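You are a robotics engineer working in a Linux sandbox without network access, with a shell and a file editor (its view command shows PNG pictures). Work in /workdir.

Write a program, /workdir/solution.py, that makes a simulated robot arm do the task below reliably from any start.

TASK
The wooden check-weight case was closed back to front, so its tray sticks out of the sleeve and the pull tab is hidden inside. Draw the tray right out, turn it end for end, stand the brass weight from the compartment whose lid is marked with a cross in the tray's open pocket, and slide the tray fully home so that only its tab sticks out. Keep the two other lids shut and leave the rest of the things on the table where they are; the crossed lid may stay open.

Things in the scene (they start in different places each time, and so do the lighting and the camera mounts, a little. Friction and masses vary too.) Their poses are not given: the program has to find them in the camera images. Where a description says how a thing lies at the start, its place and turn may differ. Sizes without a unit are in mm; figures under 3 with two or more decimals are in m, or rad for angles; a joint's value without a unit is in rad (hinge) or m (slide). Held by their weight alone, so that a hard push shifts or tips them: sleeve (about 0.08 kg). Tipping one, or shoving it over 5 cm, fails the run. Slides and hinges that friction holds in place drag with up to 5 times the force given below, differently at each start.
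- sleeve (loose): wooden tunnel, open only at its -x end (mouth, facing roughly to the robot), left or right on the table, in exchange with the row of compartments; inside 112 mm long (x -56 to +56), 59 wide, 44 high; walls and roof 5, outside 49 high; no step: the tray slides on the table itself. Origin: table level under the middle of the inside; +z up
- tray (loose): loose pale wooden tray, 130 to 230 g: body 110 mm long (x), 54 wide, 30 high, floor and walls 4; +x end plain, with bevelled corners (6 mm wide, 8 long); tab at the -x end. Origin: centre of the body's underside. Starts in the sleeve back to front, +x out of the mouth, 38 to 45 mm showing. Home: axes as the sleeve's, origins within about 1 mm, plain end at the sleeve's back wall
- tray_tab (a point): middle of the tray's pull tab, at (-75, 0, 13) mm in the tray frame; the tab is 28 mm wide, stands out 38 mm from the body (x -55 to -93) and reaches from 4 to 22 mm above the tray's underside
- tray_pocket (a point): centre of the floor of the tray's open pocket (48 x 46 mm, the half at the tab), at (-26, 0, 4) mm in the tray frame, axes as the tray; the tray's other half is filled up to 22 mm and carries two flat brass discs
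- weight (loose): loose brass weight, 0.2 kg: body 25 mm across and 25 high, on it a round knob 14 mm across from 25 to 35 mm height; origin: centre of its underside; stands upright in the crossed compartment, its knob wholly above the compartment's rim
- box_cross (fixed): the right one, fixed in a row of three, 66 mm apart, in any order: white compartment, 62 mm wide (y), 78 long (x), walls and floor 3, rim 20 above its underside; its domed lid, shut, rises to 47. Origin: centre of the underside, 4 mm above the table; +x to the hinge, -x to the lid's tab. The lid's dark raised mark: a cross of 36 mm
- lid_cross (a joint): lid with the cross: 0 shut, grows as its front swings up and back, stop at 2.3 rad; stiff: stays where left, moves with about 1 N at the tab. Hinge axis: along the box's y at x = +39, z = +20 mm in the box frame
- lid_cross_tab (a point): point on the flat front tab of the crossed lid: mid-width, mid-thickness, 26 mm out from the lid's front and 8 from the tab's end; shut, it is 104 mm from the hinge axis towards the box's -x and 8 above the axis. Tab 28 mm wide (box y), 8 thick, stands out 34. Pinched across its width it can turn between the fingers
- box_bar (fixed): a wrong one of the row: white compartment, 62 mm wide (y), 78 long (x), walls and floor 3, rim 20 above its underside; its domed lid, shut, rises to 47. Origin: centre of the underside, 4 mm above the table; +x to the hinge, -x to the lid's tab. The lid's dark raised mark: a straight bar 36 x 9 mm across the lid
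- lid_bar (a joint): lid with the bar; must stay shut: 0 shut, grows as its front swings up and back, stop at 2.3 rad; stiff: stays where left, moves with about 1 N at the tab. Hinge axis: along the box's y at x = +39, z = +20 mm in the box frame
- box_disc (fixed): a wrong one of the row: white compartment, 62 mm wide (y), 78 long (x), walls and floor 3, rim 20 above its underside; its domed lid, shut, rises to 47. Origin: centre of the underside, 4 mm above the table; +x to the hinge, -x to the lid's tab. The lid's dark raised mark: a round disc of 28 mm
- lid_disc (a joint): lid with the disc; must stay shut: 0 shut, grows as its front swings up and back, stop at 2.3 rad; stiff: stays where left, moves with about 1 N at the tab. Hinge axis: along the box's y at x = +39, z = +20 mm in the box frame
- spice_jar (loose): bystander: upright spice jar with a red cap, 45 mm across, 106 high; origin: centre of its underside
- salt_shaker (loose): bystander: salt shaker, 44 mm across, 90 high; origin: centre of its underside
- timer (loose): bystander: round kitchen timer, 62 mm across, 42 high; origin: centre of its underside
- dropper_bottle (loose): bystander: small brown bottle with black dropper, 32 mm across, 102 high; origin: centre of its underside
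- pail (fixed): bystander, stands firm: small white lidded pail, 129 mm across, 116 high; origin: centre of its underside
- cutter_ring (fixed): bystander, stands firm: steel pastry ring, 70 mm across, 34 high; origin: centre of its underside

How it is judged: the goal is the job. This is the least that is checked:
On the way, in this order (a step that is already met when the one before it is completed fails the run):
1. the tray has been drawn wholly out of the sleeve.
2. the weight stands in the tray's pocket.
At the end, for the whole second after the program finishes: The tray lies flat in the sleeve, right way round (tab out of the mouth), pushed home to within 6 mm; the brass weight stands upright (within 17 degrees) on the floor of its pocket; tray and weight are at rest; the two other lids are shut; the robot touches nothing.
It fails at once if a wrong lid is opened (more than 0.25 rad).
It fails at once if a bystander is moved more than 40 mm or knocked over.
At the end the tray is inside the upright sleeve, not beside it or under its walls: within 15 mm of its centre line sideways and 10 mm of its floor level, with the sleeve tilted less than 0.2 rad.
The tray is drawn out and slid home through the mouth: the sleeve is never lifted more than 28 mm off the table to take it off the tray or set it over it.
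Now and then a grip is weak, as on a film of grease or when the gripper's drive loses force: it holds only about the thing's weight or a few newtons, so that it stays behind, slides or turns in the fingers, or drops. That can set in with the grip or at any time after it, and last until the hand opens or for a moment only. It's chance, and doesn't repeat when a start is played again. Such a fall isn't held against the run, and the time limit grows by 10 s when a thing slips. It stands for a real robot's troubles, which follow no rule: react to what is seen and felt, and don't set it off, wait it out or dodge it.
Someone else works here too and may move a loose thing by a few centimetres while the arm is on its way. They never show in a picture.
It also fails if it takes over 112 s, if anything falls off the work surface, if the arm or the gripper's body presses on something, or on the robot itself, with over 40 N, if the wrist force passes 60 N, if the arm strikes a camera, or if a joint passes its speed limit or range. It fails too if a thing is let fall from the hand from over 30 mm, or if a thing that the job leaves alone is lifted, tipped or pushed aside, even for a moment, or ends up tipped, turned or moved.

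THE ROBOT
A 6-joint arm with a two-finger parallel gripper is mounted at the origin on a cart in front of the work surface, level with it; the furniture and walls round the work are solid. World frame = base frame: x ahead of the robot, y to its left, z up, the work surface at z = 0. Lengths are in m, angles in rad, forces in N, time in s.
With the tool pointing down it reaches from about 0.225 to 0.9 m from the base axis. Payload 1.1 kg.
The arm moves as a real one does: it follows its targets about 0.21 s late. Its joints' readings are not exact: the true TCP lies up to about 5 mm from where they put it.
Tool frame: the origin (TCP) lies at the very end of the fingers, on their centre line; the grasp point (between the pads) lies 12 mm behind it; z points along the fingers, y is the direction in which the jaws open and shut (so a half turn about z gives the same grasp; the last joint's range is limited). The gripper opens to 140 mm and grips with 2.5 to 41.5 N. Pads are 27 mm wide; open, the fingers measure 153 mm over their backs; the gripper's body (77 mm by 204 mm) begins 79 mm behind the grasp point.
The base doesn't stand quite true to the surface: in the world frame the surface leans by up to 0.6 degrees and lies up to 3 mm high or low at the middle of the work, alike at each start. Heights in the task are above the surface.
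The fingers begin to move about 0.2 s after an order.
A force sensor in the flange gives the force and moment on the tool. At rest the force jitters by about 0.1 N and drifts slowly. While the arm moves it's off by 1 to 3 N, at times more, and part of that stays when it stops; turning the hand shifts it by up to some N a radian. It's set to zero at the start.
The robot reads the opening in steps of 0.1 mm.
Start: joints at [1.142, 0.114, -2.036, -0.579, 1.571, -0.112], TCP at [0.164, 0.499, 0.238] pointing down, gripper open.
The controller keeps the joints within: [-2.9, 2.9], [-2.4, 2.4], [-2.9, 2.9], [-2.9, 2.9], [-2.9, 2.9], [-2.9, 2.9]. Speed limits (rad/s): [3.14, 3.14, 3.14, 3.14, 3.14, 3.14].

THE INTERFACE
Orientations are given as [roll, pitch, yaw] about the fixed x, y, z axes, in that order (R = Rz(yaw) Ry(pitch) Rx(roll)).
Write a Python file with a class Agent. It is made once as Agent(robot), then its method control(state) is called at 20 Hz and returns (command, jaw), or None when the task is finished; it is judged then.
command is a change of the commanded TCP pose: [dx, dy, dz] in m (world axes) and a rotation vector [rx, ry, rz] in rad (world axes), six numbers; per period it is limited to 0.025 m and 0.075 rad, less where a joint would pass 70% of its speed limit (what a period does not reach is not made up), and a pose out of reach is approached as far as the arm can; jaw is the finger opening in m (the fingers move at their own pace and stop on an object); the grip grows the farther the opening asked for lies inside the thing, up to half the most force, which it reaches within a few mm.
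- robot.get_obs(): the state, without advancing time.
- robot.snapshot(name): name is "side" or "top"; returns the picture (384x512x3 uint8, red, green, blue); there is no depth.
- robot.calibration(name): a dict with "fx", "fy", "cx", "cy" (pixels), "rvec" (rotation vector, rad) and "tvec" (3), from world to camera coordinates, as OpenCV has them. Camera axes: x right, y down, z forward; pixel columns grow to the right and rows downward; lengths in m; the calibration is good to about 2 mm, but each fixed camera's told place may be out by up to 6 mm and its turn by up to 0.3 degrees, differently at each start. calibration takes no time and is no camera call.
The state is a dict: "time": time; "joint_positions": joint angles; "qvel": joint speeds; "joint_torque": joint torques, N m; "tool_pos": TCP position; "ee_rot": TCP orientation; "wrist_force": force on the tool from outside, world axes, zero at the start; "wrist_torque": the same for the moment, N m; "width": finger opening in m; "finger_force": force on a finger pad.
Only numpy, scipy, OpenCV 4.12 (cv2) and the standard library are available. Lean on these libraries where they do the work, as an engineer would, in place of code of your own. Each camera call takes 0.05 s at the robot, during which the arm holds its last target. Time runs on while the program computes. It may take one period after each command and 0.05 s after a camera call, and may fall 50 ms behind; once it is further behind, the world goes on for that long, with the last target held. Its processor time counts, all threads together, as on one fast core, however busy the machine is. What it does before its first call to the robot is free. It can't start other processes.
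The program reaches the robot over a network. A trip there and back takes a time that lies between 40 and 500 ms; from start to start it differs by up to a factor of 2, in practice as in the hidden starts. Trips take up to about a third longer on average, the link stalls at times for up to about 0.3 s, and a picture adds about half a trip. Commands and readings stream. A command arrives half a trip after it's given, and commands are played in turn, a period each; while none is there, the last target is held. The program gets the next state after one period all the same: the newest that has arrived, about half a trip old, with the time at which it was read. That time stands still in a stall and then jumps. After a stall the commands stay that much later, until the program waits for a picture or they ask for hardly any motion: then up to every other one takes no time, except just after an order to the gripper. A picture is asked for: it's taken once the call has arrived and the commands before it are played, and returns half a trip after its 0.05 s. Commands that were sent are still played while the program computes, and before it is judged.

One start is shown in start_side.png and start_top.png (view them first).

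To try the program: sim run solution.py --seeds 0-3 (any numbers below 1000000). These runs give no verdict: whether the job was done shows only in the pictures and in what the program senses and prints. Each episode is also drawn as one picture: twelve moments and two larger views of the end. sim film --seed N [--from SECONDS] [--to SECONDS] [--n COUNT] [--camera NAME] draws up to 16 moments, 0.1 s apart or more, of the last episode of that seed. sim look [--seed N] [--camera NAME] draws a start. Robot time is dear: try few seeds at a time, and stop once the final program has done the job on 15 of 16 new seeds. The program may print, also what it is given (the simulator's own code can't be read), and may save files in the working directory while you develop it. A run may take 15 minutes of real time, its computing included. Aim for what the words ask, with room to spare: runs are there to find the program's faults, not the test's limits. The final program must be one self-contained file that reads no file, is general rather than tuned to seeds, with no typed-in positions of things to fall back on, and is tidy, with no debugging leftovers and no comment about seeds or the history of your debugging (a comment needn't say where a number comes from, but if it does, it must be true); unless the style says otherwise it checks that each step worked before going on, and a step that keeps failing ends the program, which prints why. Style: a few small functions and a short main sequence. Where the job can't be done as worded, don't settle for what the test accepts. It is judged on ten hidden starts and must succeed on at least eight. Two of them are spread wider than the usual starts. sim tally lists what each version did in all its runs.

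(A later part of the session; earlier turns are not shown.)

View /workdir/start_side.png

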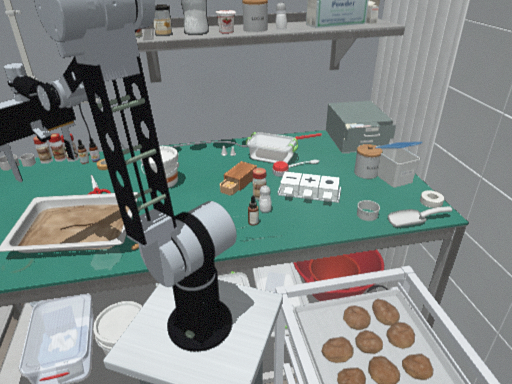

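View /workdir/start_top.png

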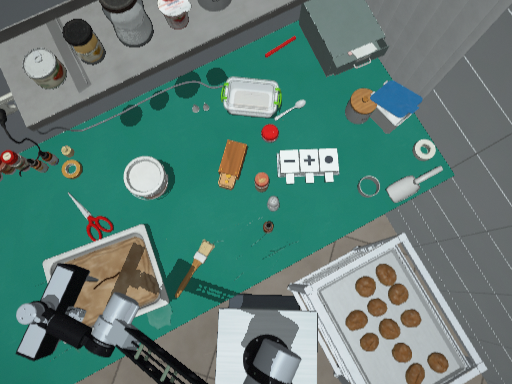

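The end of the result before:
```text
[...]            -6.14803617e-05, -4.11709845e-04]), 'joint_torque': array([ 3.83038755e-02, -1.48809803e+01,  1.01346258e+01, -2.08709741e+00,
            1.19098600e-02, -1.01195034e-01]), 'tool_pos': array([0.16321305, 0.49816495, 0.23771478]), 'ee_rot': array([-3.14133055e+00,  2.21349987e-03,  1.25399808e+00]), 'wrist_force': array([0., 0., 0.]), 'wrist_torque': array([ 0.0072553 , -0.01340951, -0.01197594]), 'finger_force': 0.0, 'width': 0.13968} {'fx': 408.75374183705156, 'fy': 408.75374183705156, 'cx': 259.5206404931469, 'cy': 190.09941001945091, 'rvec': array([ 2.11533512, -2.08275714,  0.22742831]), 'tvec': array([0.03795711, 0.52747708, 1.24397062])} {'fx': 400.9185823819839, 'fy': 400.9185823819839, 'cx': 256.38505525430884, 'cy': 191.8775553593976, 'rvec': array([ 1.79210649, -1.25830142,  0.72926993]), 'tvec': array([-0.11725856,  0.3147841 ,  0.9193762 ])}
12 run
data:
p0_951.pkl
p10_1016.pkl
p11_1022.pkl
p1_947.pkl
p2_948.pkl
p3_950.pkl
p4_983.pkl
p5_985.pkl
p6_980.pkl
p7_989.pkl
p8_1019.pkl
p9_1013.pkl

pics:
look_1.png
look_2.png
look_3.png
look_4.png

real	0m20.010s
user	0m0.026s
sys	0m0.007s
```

```bash
cd /workdir; cd data; i=0; for p in 947 950 948 951 980 983 985 989 1013 1016 1019 1022; do mv p*_$p.pkl s$i.pkl; i=$((i+1)); done; cd ..
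cat > view.py <<'E'
import numpy as np, cv2, pickle
def proj(c,P):
    R=cv2.Rodrigues(np.array(c['rvec']))[0]; Q=P@R.T+c['tvec']
    return np.stack([c['fx']*Q[...,0]/Q[...,2]+c['cx'],c['fy']*Q[...,1]/Q[...,2]+c['cy']],-1)
def ortho(im,c,z=0.02,x=(0.2,0.85),y=(-0.45,0.4),res=0.001):
    X,Y=np.meshgrid(np.arange(x[1],x[0],-res),np.arange(y[1],y[0],-res),indexing='ij')
    uv=proj(c,np.stack([X,Y,X*0+z],-1)).astype('f4')
    o=cv2.remap(im,uv[...,0],uv[...,1],cv2.INTER_CUBIC)
    return o
if __name__=='__main__':
    T=[]
    for i in range(12):
        d=pickle.load(open(f'data/s{i}.pkl','rb'))
        o=ortho(d['top'],d['top_cal'],res=0.00125).copy()
        for x in np.arange(.3,.85,.1):
            for y in np.arange(-.4,.4,.1):
                cv2.circle(o,(int((.4-y)/.00125),int((.85-x)/.00125)),1,(255,255,0),-1)
        cv2.putText(o,str(i),(10,30),0,1,(255,255,0),2)
        T.append(o)
        for n in('top','side'):
            c=d[n+'_cal'];R=cv2.Rodrigues(c['rvec'])[0];print(n,(-R.T@c['tvec']).round(3),end=' ')
        print(np.std(d['top'].astype(float)-d['top2'])/1.414)
    for k in range(2):
        cv2.imwrite(f'pics/o{k}.png',np.vstack([np.hstack(T[6*k:6*k+3]),np.hstack(T[6*k+3:6*k+6])])[...,::-1])
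E
python3 view.py
```

View /workdir/pics/o0.png

View /workdir/pics/o1.png

```text
top [0.26  0.047 1.337] side [-0.565 -0.316  0.732] 0.6778301259302003
top [0.26  0.036 1.333] side [-0.547 -0.311  0.755] 0.752475889252672
top [0.246 0.028 1.361] side [-0.542 -0.316  0.75 ] 0.7530161854481813
top [0.261 0.028 1.356] side [-0.565 -0.319  0.747] 0.7005281473094748
top [0.262 0.034 1.329] side [-0.558 -0.31   0.756] 0.7119615452704461
top [0.236 0.034 1.359] side [-0.536 -0.322  0.741] 0.722571736912313
top [0.244 0.016 1.36 ] side [-0.562 -0.322  0.756] 0.7459500691850369
top [0.261 0.045 1.329] side [-0.563 -0.335  0.726] 0.7628934270715031
top [0.235 0.041 1.351] side [-0.537 -0.308  0.749] 0.6984914206934834
top [0.234 0.029 1.356] side [-0.546 -0.336  0.739] 0.7212762093891683
top [0.249 0.03  1.363] side [-0.55  -0.296  0.732] 0.6510645708118775
top [0.237 0.033 1.33 ] side [-0.56  -0.319  0.737] 0.7016739344698746
```

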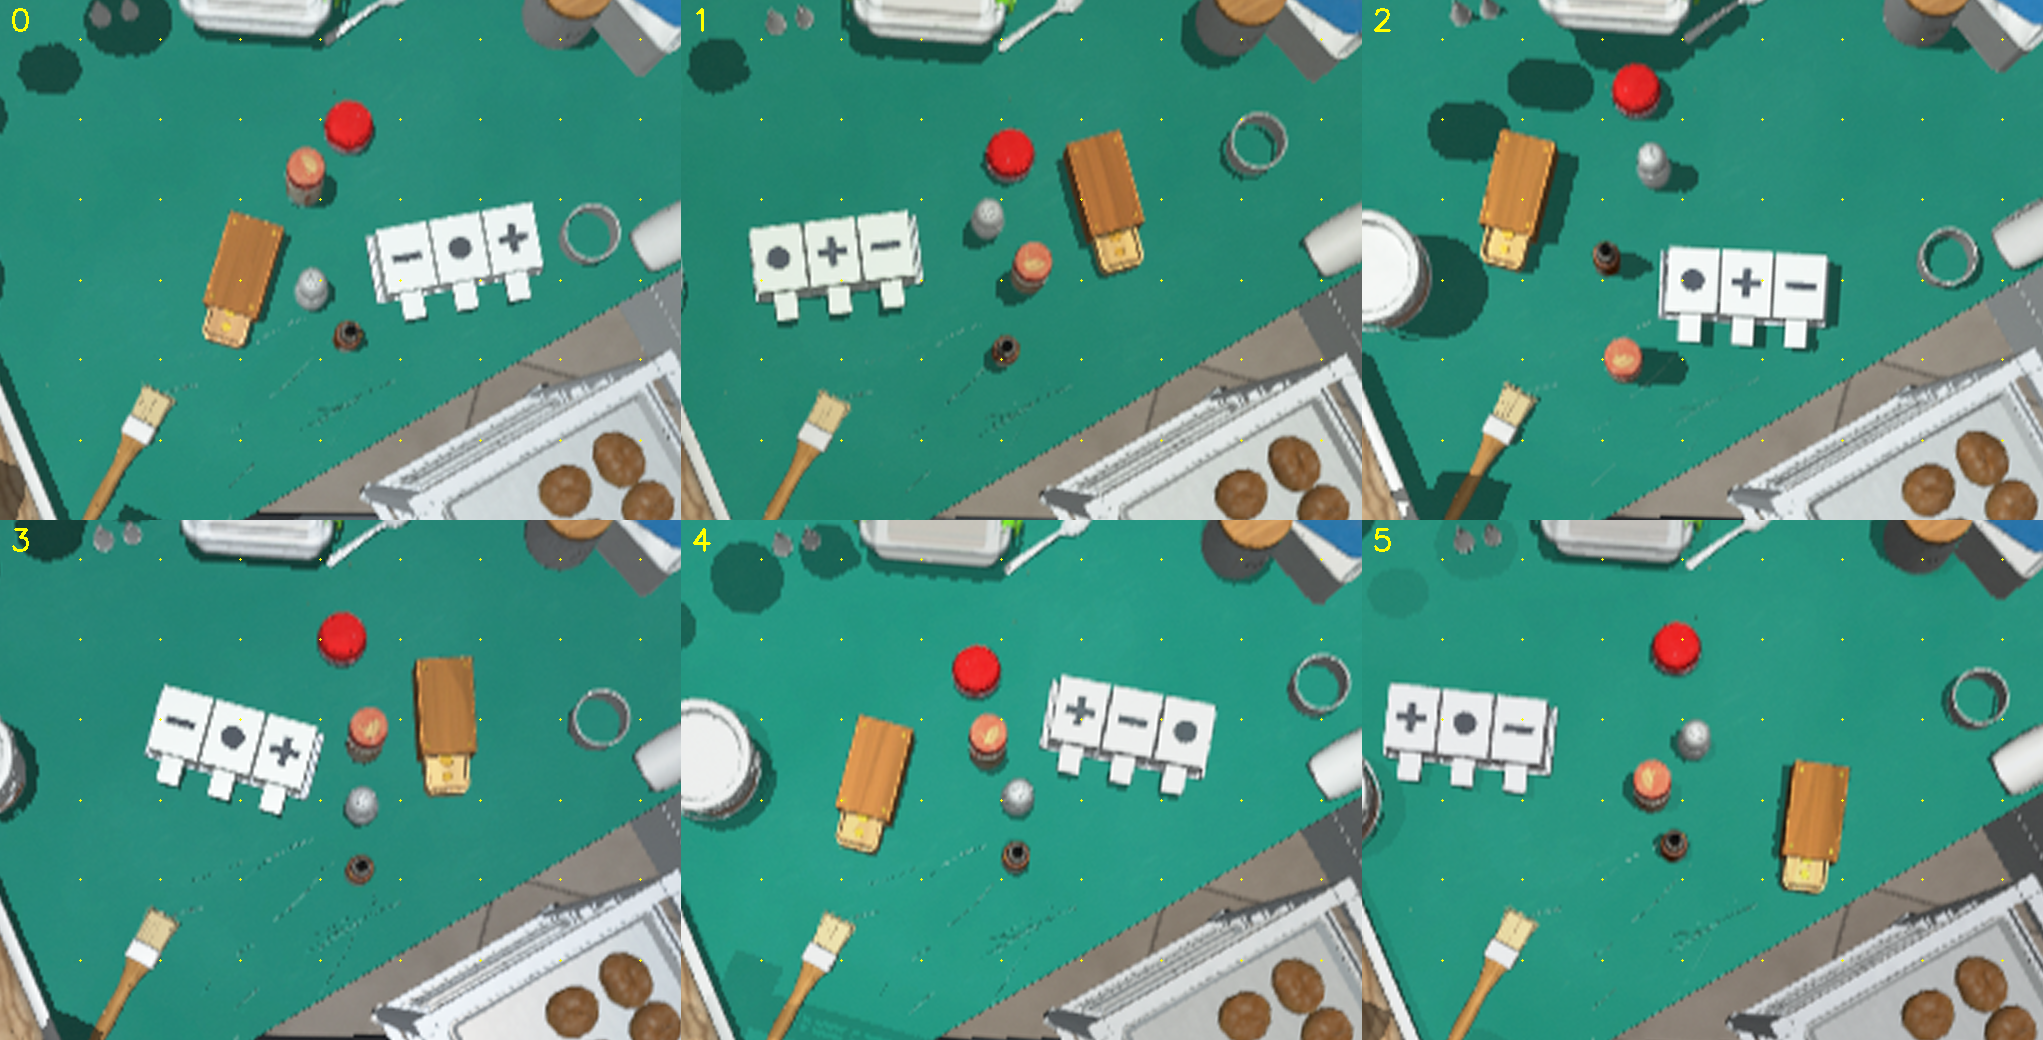

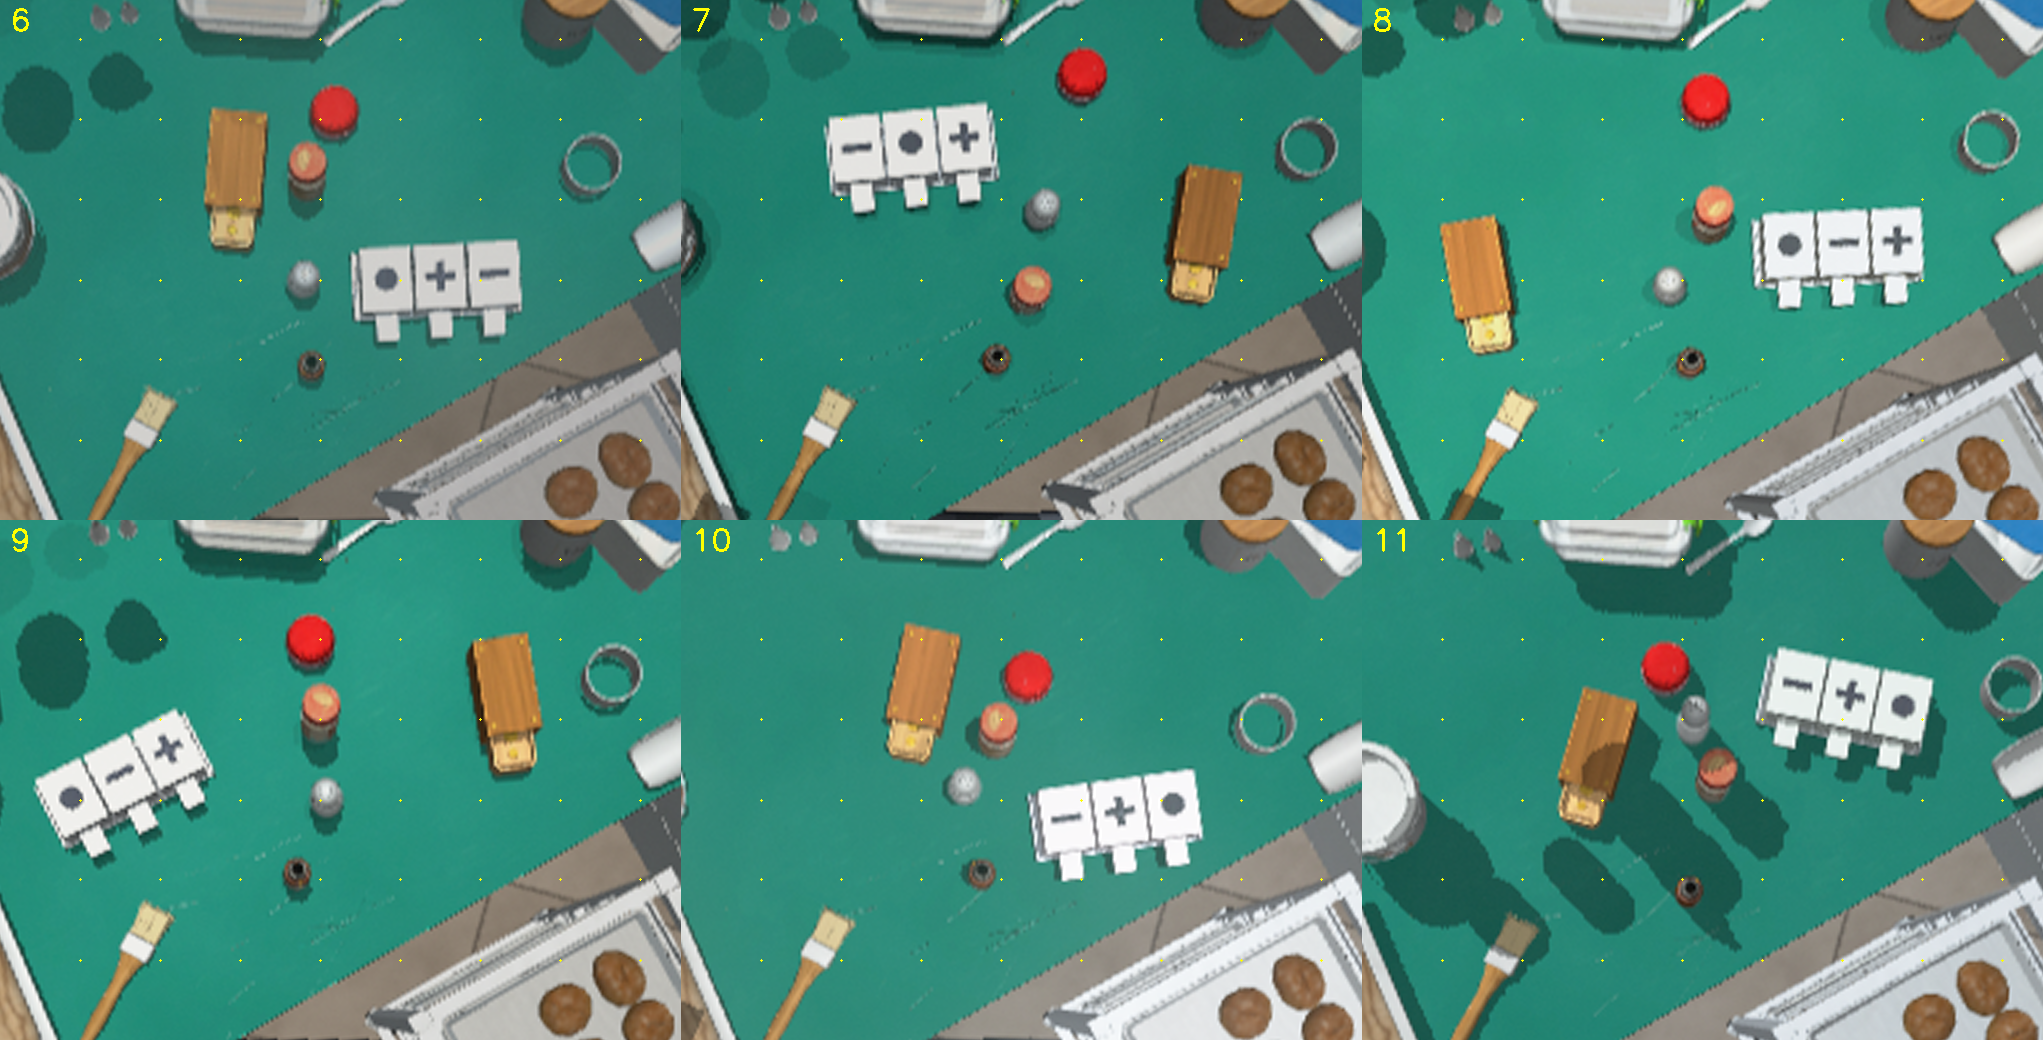

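```bash
cd /workdir; cat > z.py <<'E'
from view import *
T=[]
for i in (0,1,11):
    d=pickle.load(open(f'data/s{i}.pkl','rb'))
    a=d['top'][120:250,190:360]; b=d['side'][130:260,180:350]
    T.append(np.hstack([cv2.resize(x,None,fx=5,fy=5,interpolation=cv2.INTER_NEAREST) for x in (a,b)]))
cv2.imwrite('pics/z.png',np.vstack(T)[...,::-1])
E
python3 z.py
```

View /workdir/pics/z.png

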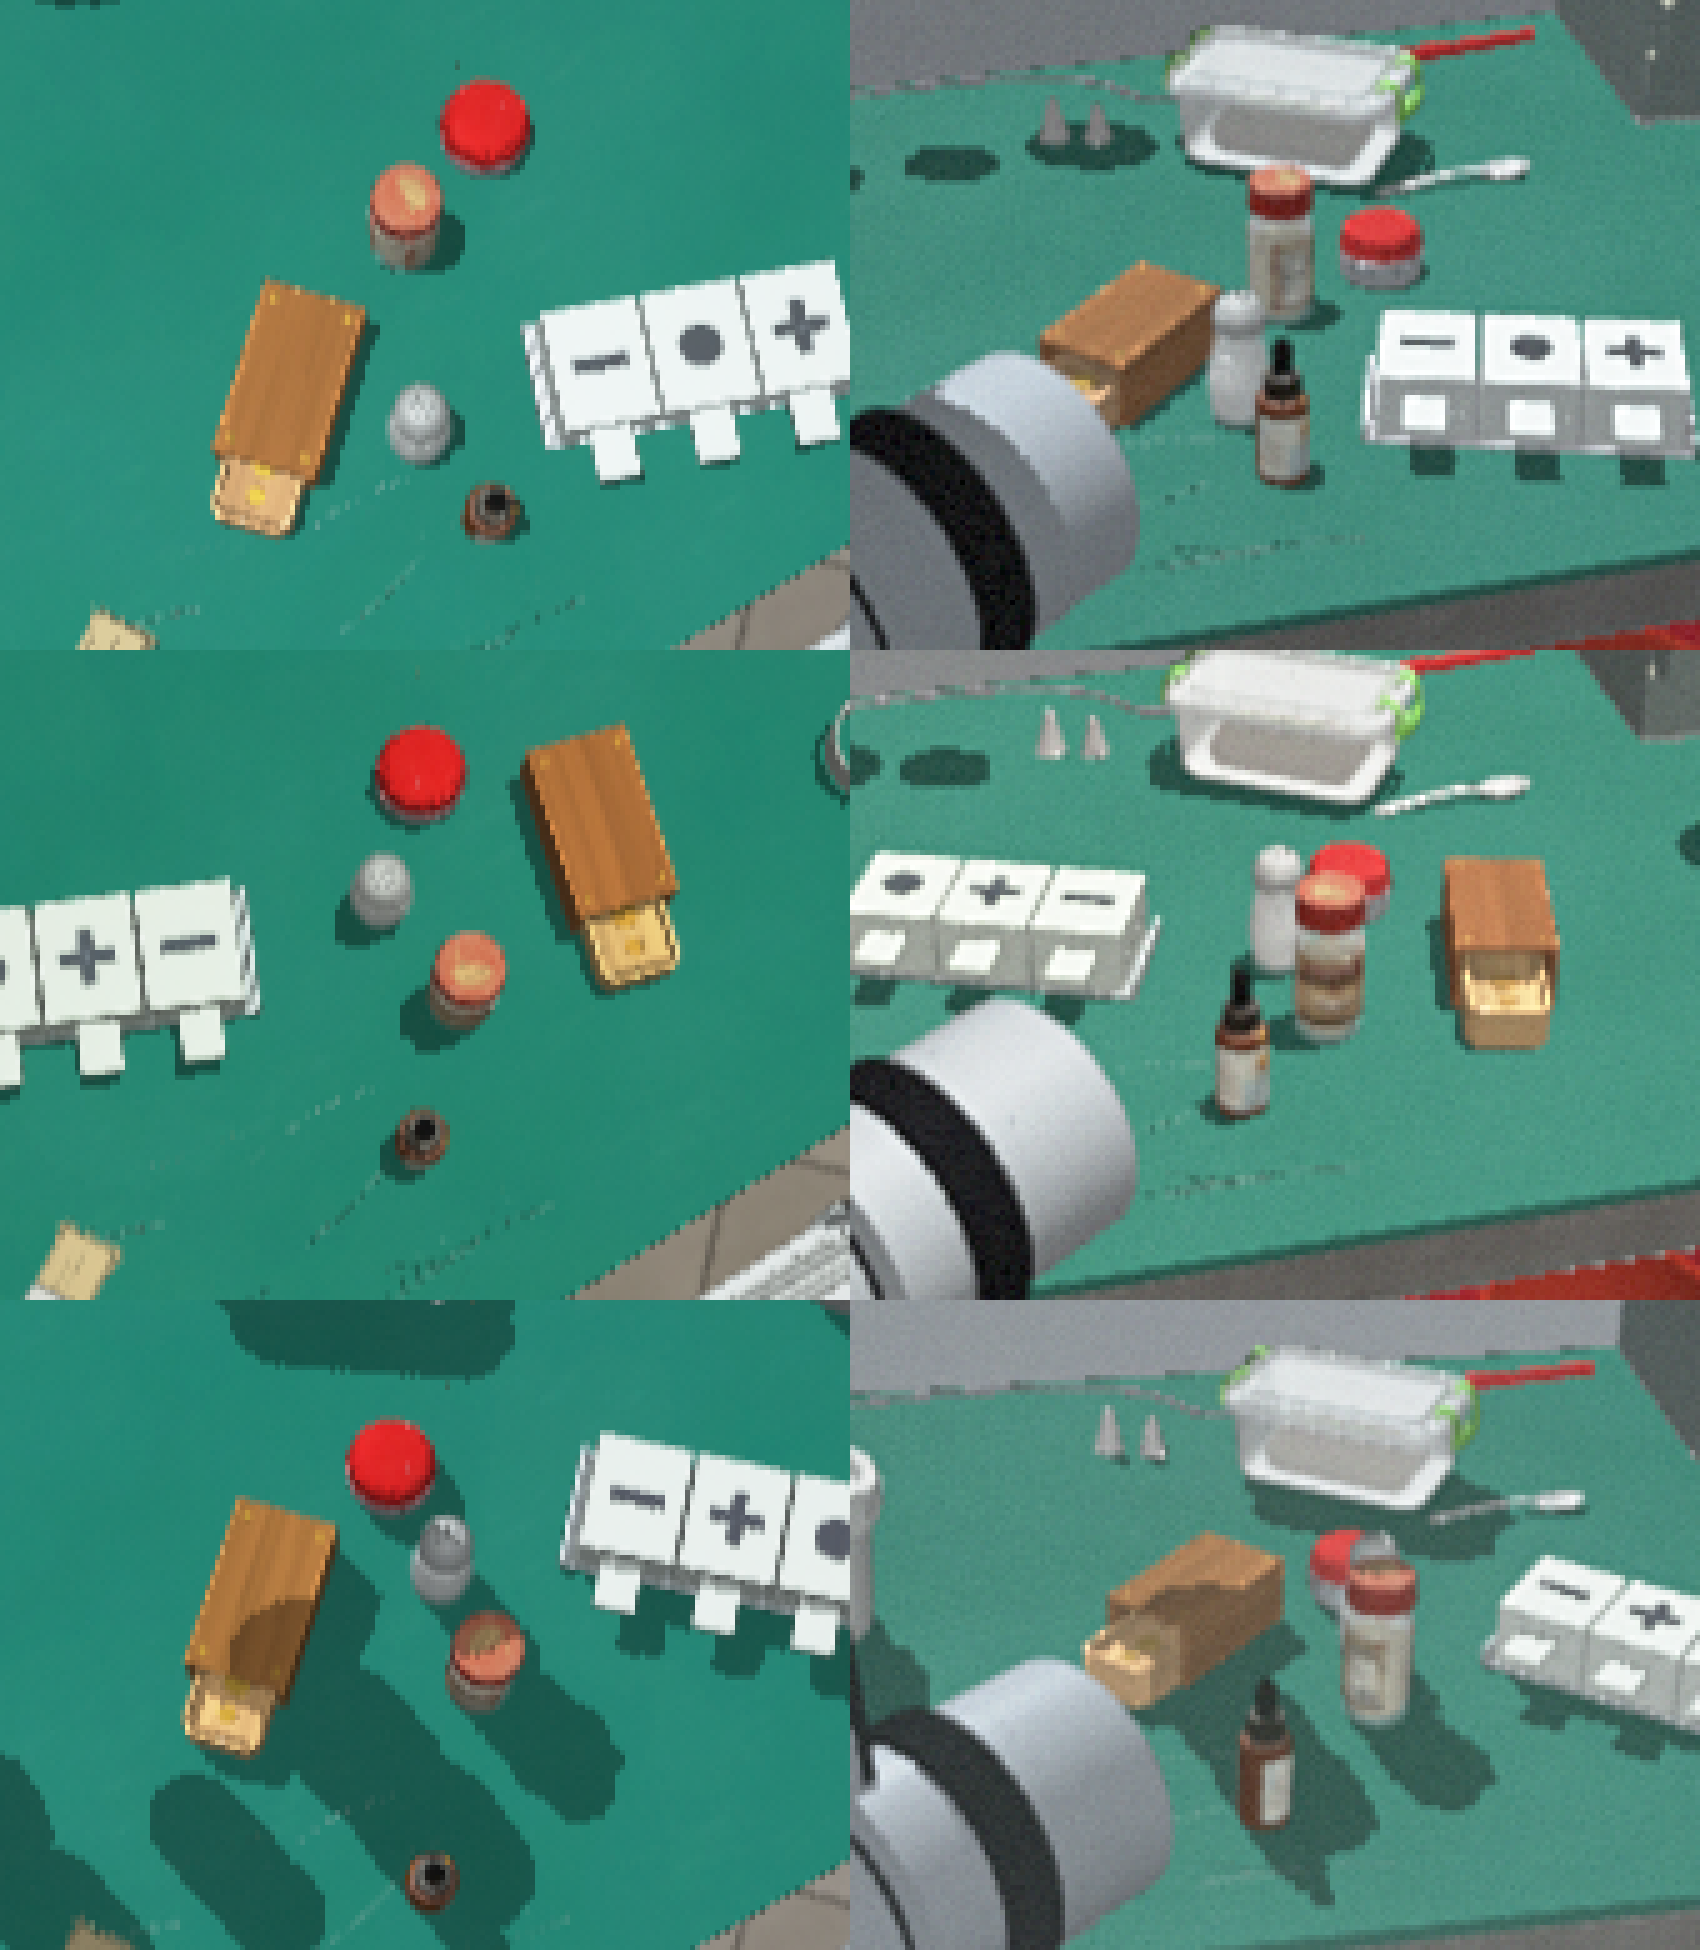

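```bash
cd /workdir; cat > ex1.py <<'E'
import numpy as np, cv2, pickle
from scipy.spatial.transform import Rotation as Rot
def pose(yaw,tilt=0): return Rot.from_euler('z',yaw)*Rot.from_euler('y',-tilt)*Rot.from_euler('x',np.pi)
class Agent:
    def __init__(s, robot):
        s.r=robot; s.g=None; s.log=[]; s.pics=[]; s.jaw=0.14
    def control(s, st):
        s.st=st
        if s.g is None:
            s.p=st['tool_pos'].copy(); s.R=Rot.from_euler('xyz',st['ee_rot']); s.g=s.main()
        c=next(s.g,None)
        s.log.append((st,s.p.copy(),s.jaw))
        if c is None:
            pickle.dump((s.log,s.pics),open('/workdir/data/ex1.pkl','wb')); return None
        return c,s.jaw
    def step(s,p,R):
        c=np.r_[p-s.p,(R*s.R.inv()).as_rotvec()]; s.p=np.array(p); s.R=R; return c
    def wait(s,n):
        for _ in range(n): yield np.zeros(6)
    def move(s,p,R,v=0.3):
        p0,R0=s.p,s.R; w=(R*R0.inv()).as_rotvec(); p=np.array(p)
        n=int(max(np.linalg.norm(p-p0)/v,np.linalg.norm(w)/0.95,0.2)*20)+1
        for i in range(1,n+1):
            t=(1-np.cos(np.pi*i/n))/2
            yield s.step(p0+(p-p0)*t,Rot.from_rotvec(w*t)*R0)
    def snap(s):
        yield from s.wait(10)
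        s.pics.append((s.st,{n:(s.r.snapshot(n),s.r.calibration(n)) for n in('top','side')}))
        print(s.st['time'],s.p,s.st['tool_pos']-s.p,s.st['joint_positions'].round(2),s.st['wrist_force'].round(2))
    def touch(s):
        yield from s.wait(10)
        f0=s.st['wrist_force'][2]
        while s.st['wrist_force'][2]-f0<2 and s.p[2]>-0.012:
            yield s.step(s.p-[0,0,0.0004],s.R)
        yield from s.wait(10)
        print('touch',s.st['tool_pos'],s.p,s.st['wrist_force'])
    def main(s):
        s.jaw=0.08
        yield from s.move([0.33,0.08,0.18],pose(0))
        yield from s.snap()
        s.jaw=0
        yield from s.move([0.33,0.08,0.012],pose(0))
        yield from s.touch()
        yield from s.move([0.33,0.08,0.02],pose(0))
        yield from s.snap()
        yield from s.move([0.33,0.08,0.03],pose(0,0.6))
        s.jaw=0.06
        yield from s.wait(10)
        yield from s.snap()
        yield from s.move([0.33,0.08,0.15],pose(0))
        yield from s.move([0.45,0.11,0.12],pose(-0.2))
        yield from s.snap()
        yield from s.move([0.55,-0.2,0.15],pose(1.57))
        yield from s.snap()
        s.jaw=0
        yield from s.move([0.42,-0.17,0.15],pose(0))
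        yield from s.move([0.42,-0.17,0.012],pose(0))
        yield from s.touch()
        s.jaw=0.06
        yield from s.move([0.42,-0.17,0.06],pose(0))
        yield from s.snap()
E
sim run ex1.py --seeds 0
cat > z.py <<'E'
from view import *
log,pics=pickle.load(open('data/ex1.pkl','rb'))
T=[np.hstack([p[n][0] for n in('top','side')]) for st,p in pics]
cv2.imwrite('pics/z.png',np.vstack([np.hstack(T[i:i+2]) for i in(0,2,4)])[...,::-1])
np.set_printoptions(precision=4,suppress=True,linewidth=150)
for st,p,j in log[:170:2]: print(round(st['time'],2),p,st['tool_pos'],st['wrist_force'].round(1),j,round(st['width'],4),round(st['finger_force'],1))
E
python3 z.py
```

View /workdir/pics/z.png

```text
seed 0: stopped at 17.95 s: the force at the wrist passed 60 N (17.95 s)
  peaks (forces smoothed over 0.04 s; joint_speed as a share of its limit): {'wrist_N': 77.83, 'joint_speed': 0.68}
  printed:
    1.9833 [0.33 0.08 0.18] [-0.00035882  0.00204108  0.00117372] [ 0.07 -0.23 -2.54 -0.74  1.57  0.07] [ 7.32 -6.9  -0.37]
    touch [ 0.33070407  0.08072497 -0.00317076] [ 0.33    0.08   -0.0124] [-4.47205366 -8.3840991  29.83177719]
    7.8917 [0.33 0.08 0.02] [0.00084386 0.00073848 0.00597422] [ 0.07  0.45 -2.72 -1.6   1.57  0.07] [ 7.43 -7.19 -0.15]
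    10.05 [0.33 0.08 0.03] [0.00233384 0.00084542 0.00079493] [ 0.09  1.09 -2.87 -2.78  1.54  0.08] [ 6.4  -7.96  3.16]
    12.15 [0.45 0.11 0.12] [ 0.00366865  0.00042422 -0.06889129] [ 0.13  0.46 -2.43 -1.42  1.54  0.32] [ 7.5  -9.24  0.64]
    15.0667 [ 0.55 -0.2   0.15] [ 0.00697943  0.0023427  -0.06942582] [-0.48  0.52 -1.98 -0.88  1.67 -2.05] [-3.29  0.59  0.82]
seed 0 drawn, picture: /workdir/pics/film_13_0.png
1 run
Traceback (most recent call last):
  File "/workdir/z.py", line 2, in <module>
    log,pics=pickle.load(open('data/ex1.pkl','rb'))
                         ~~~~^^^^^^^^^^^^^^^^^^^^^
FileNotFoundError: [Errno 2] No such file or directory: 'data/ex1.pkl'
```

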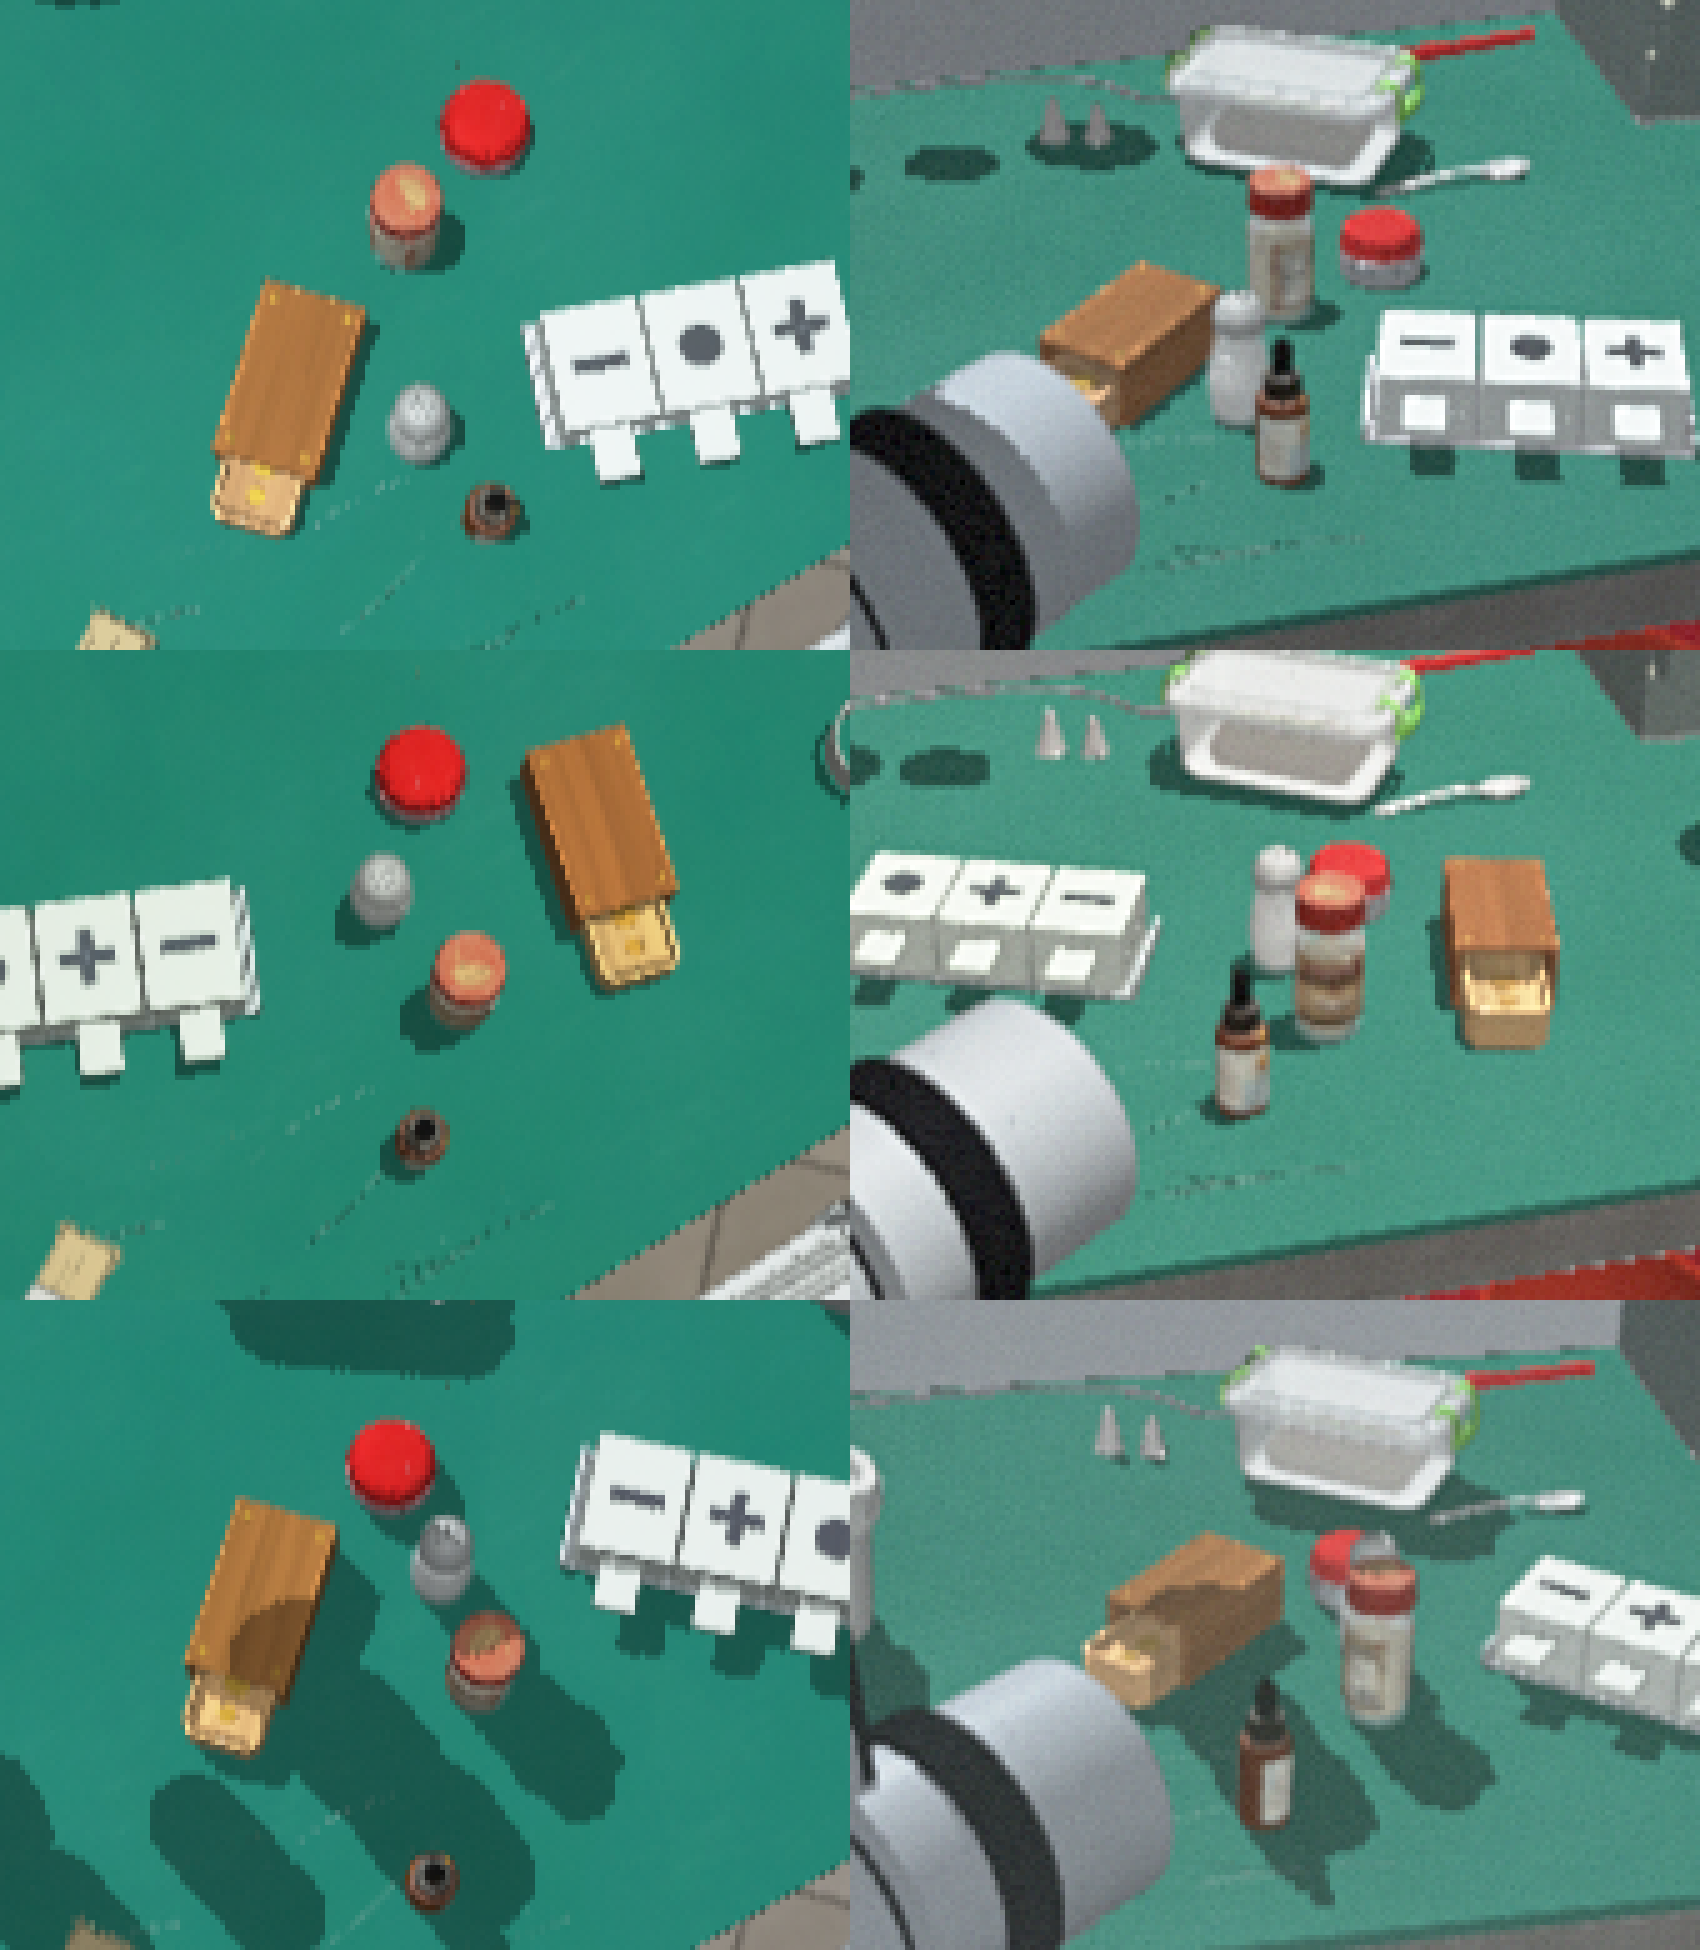

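View /workdir/pics/film_13_0.png

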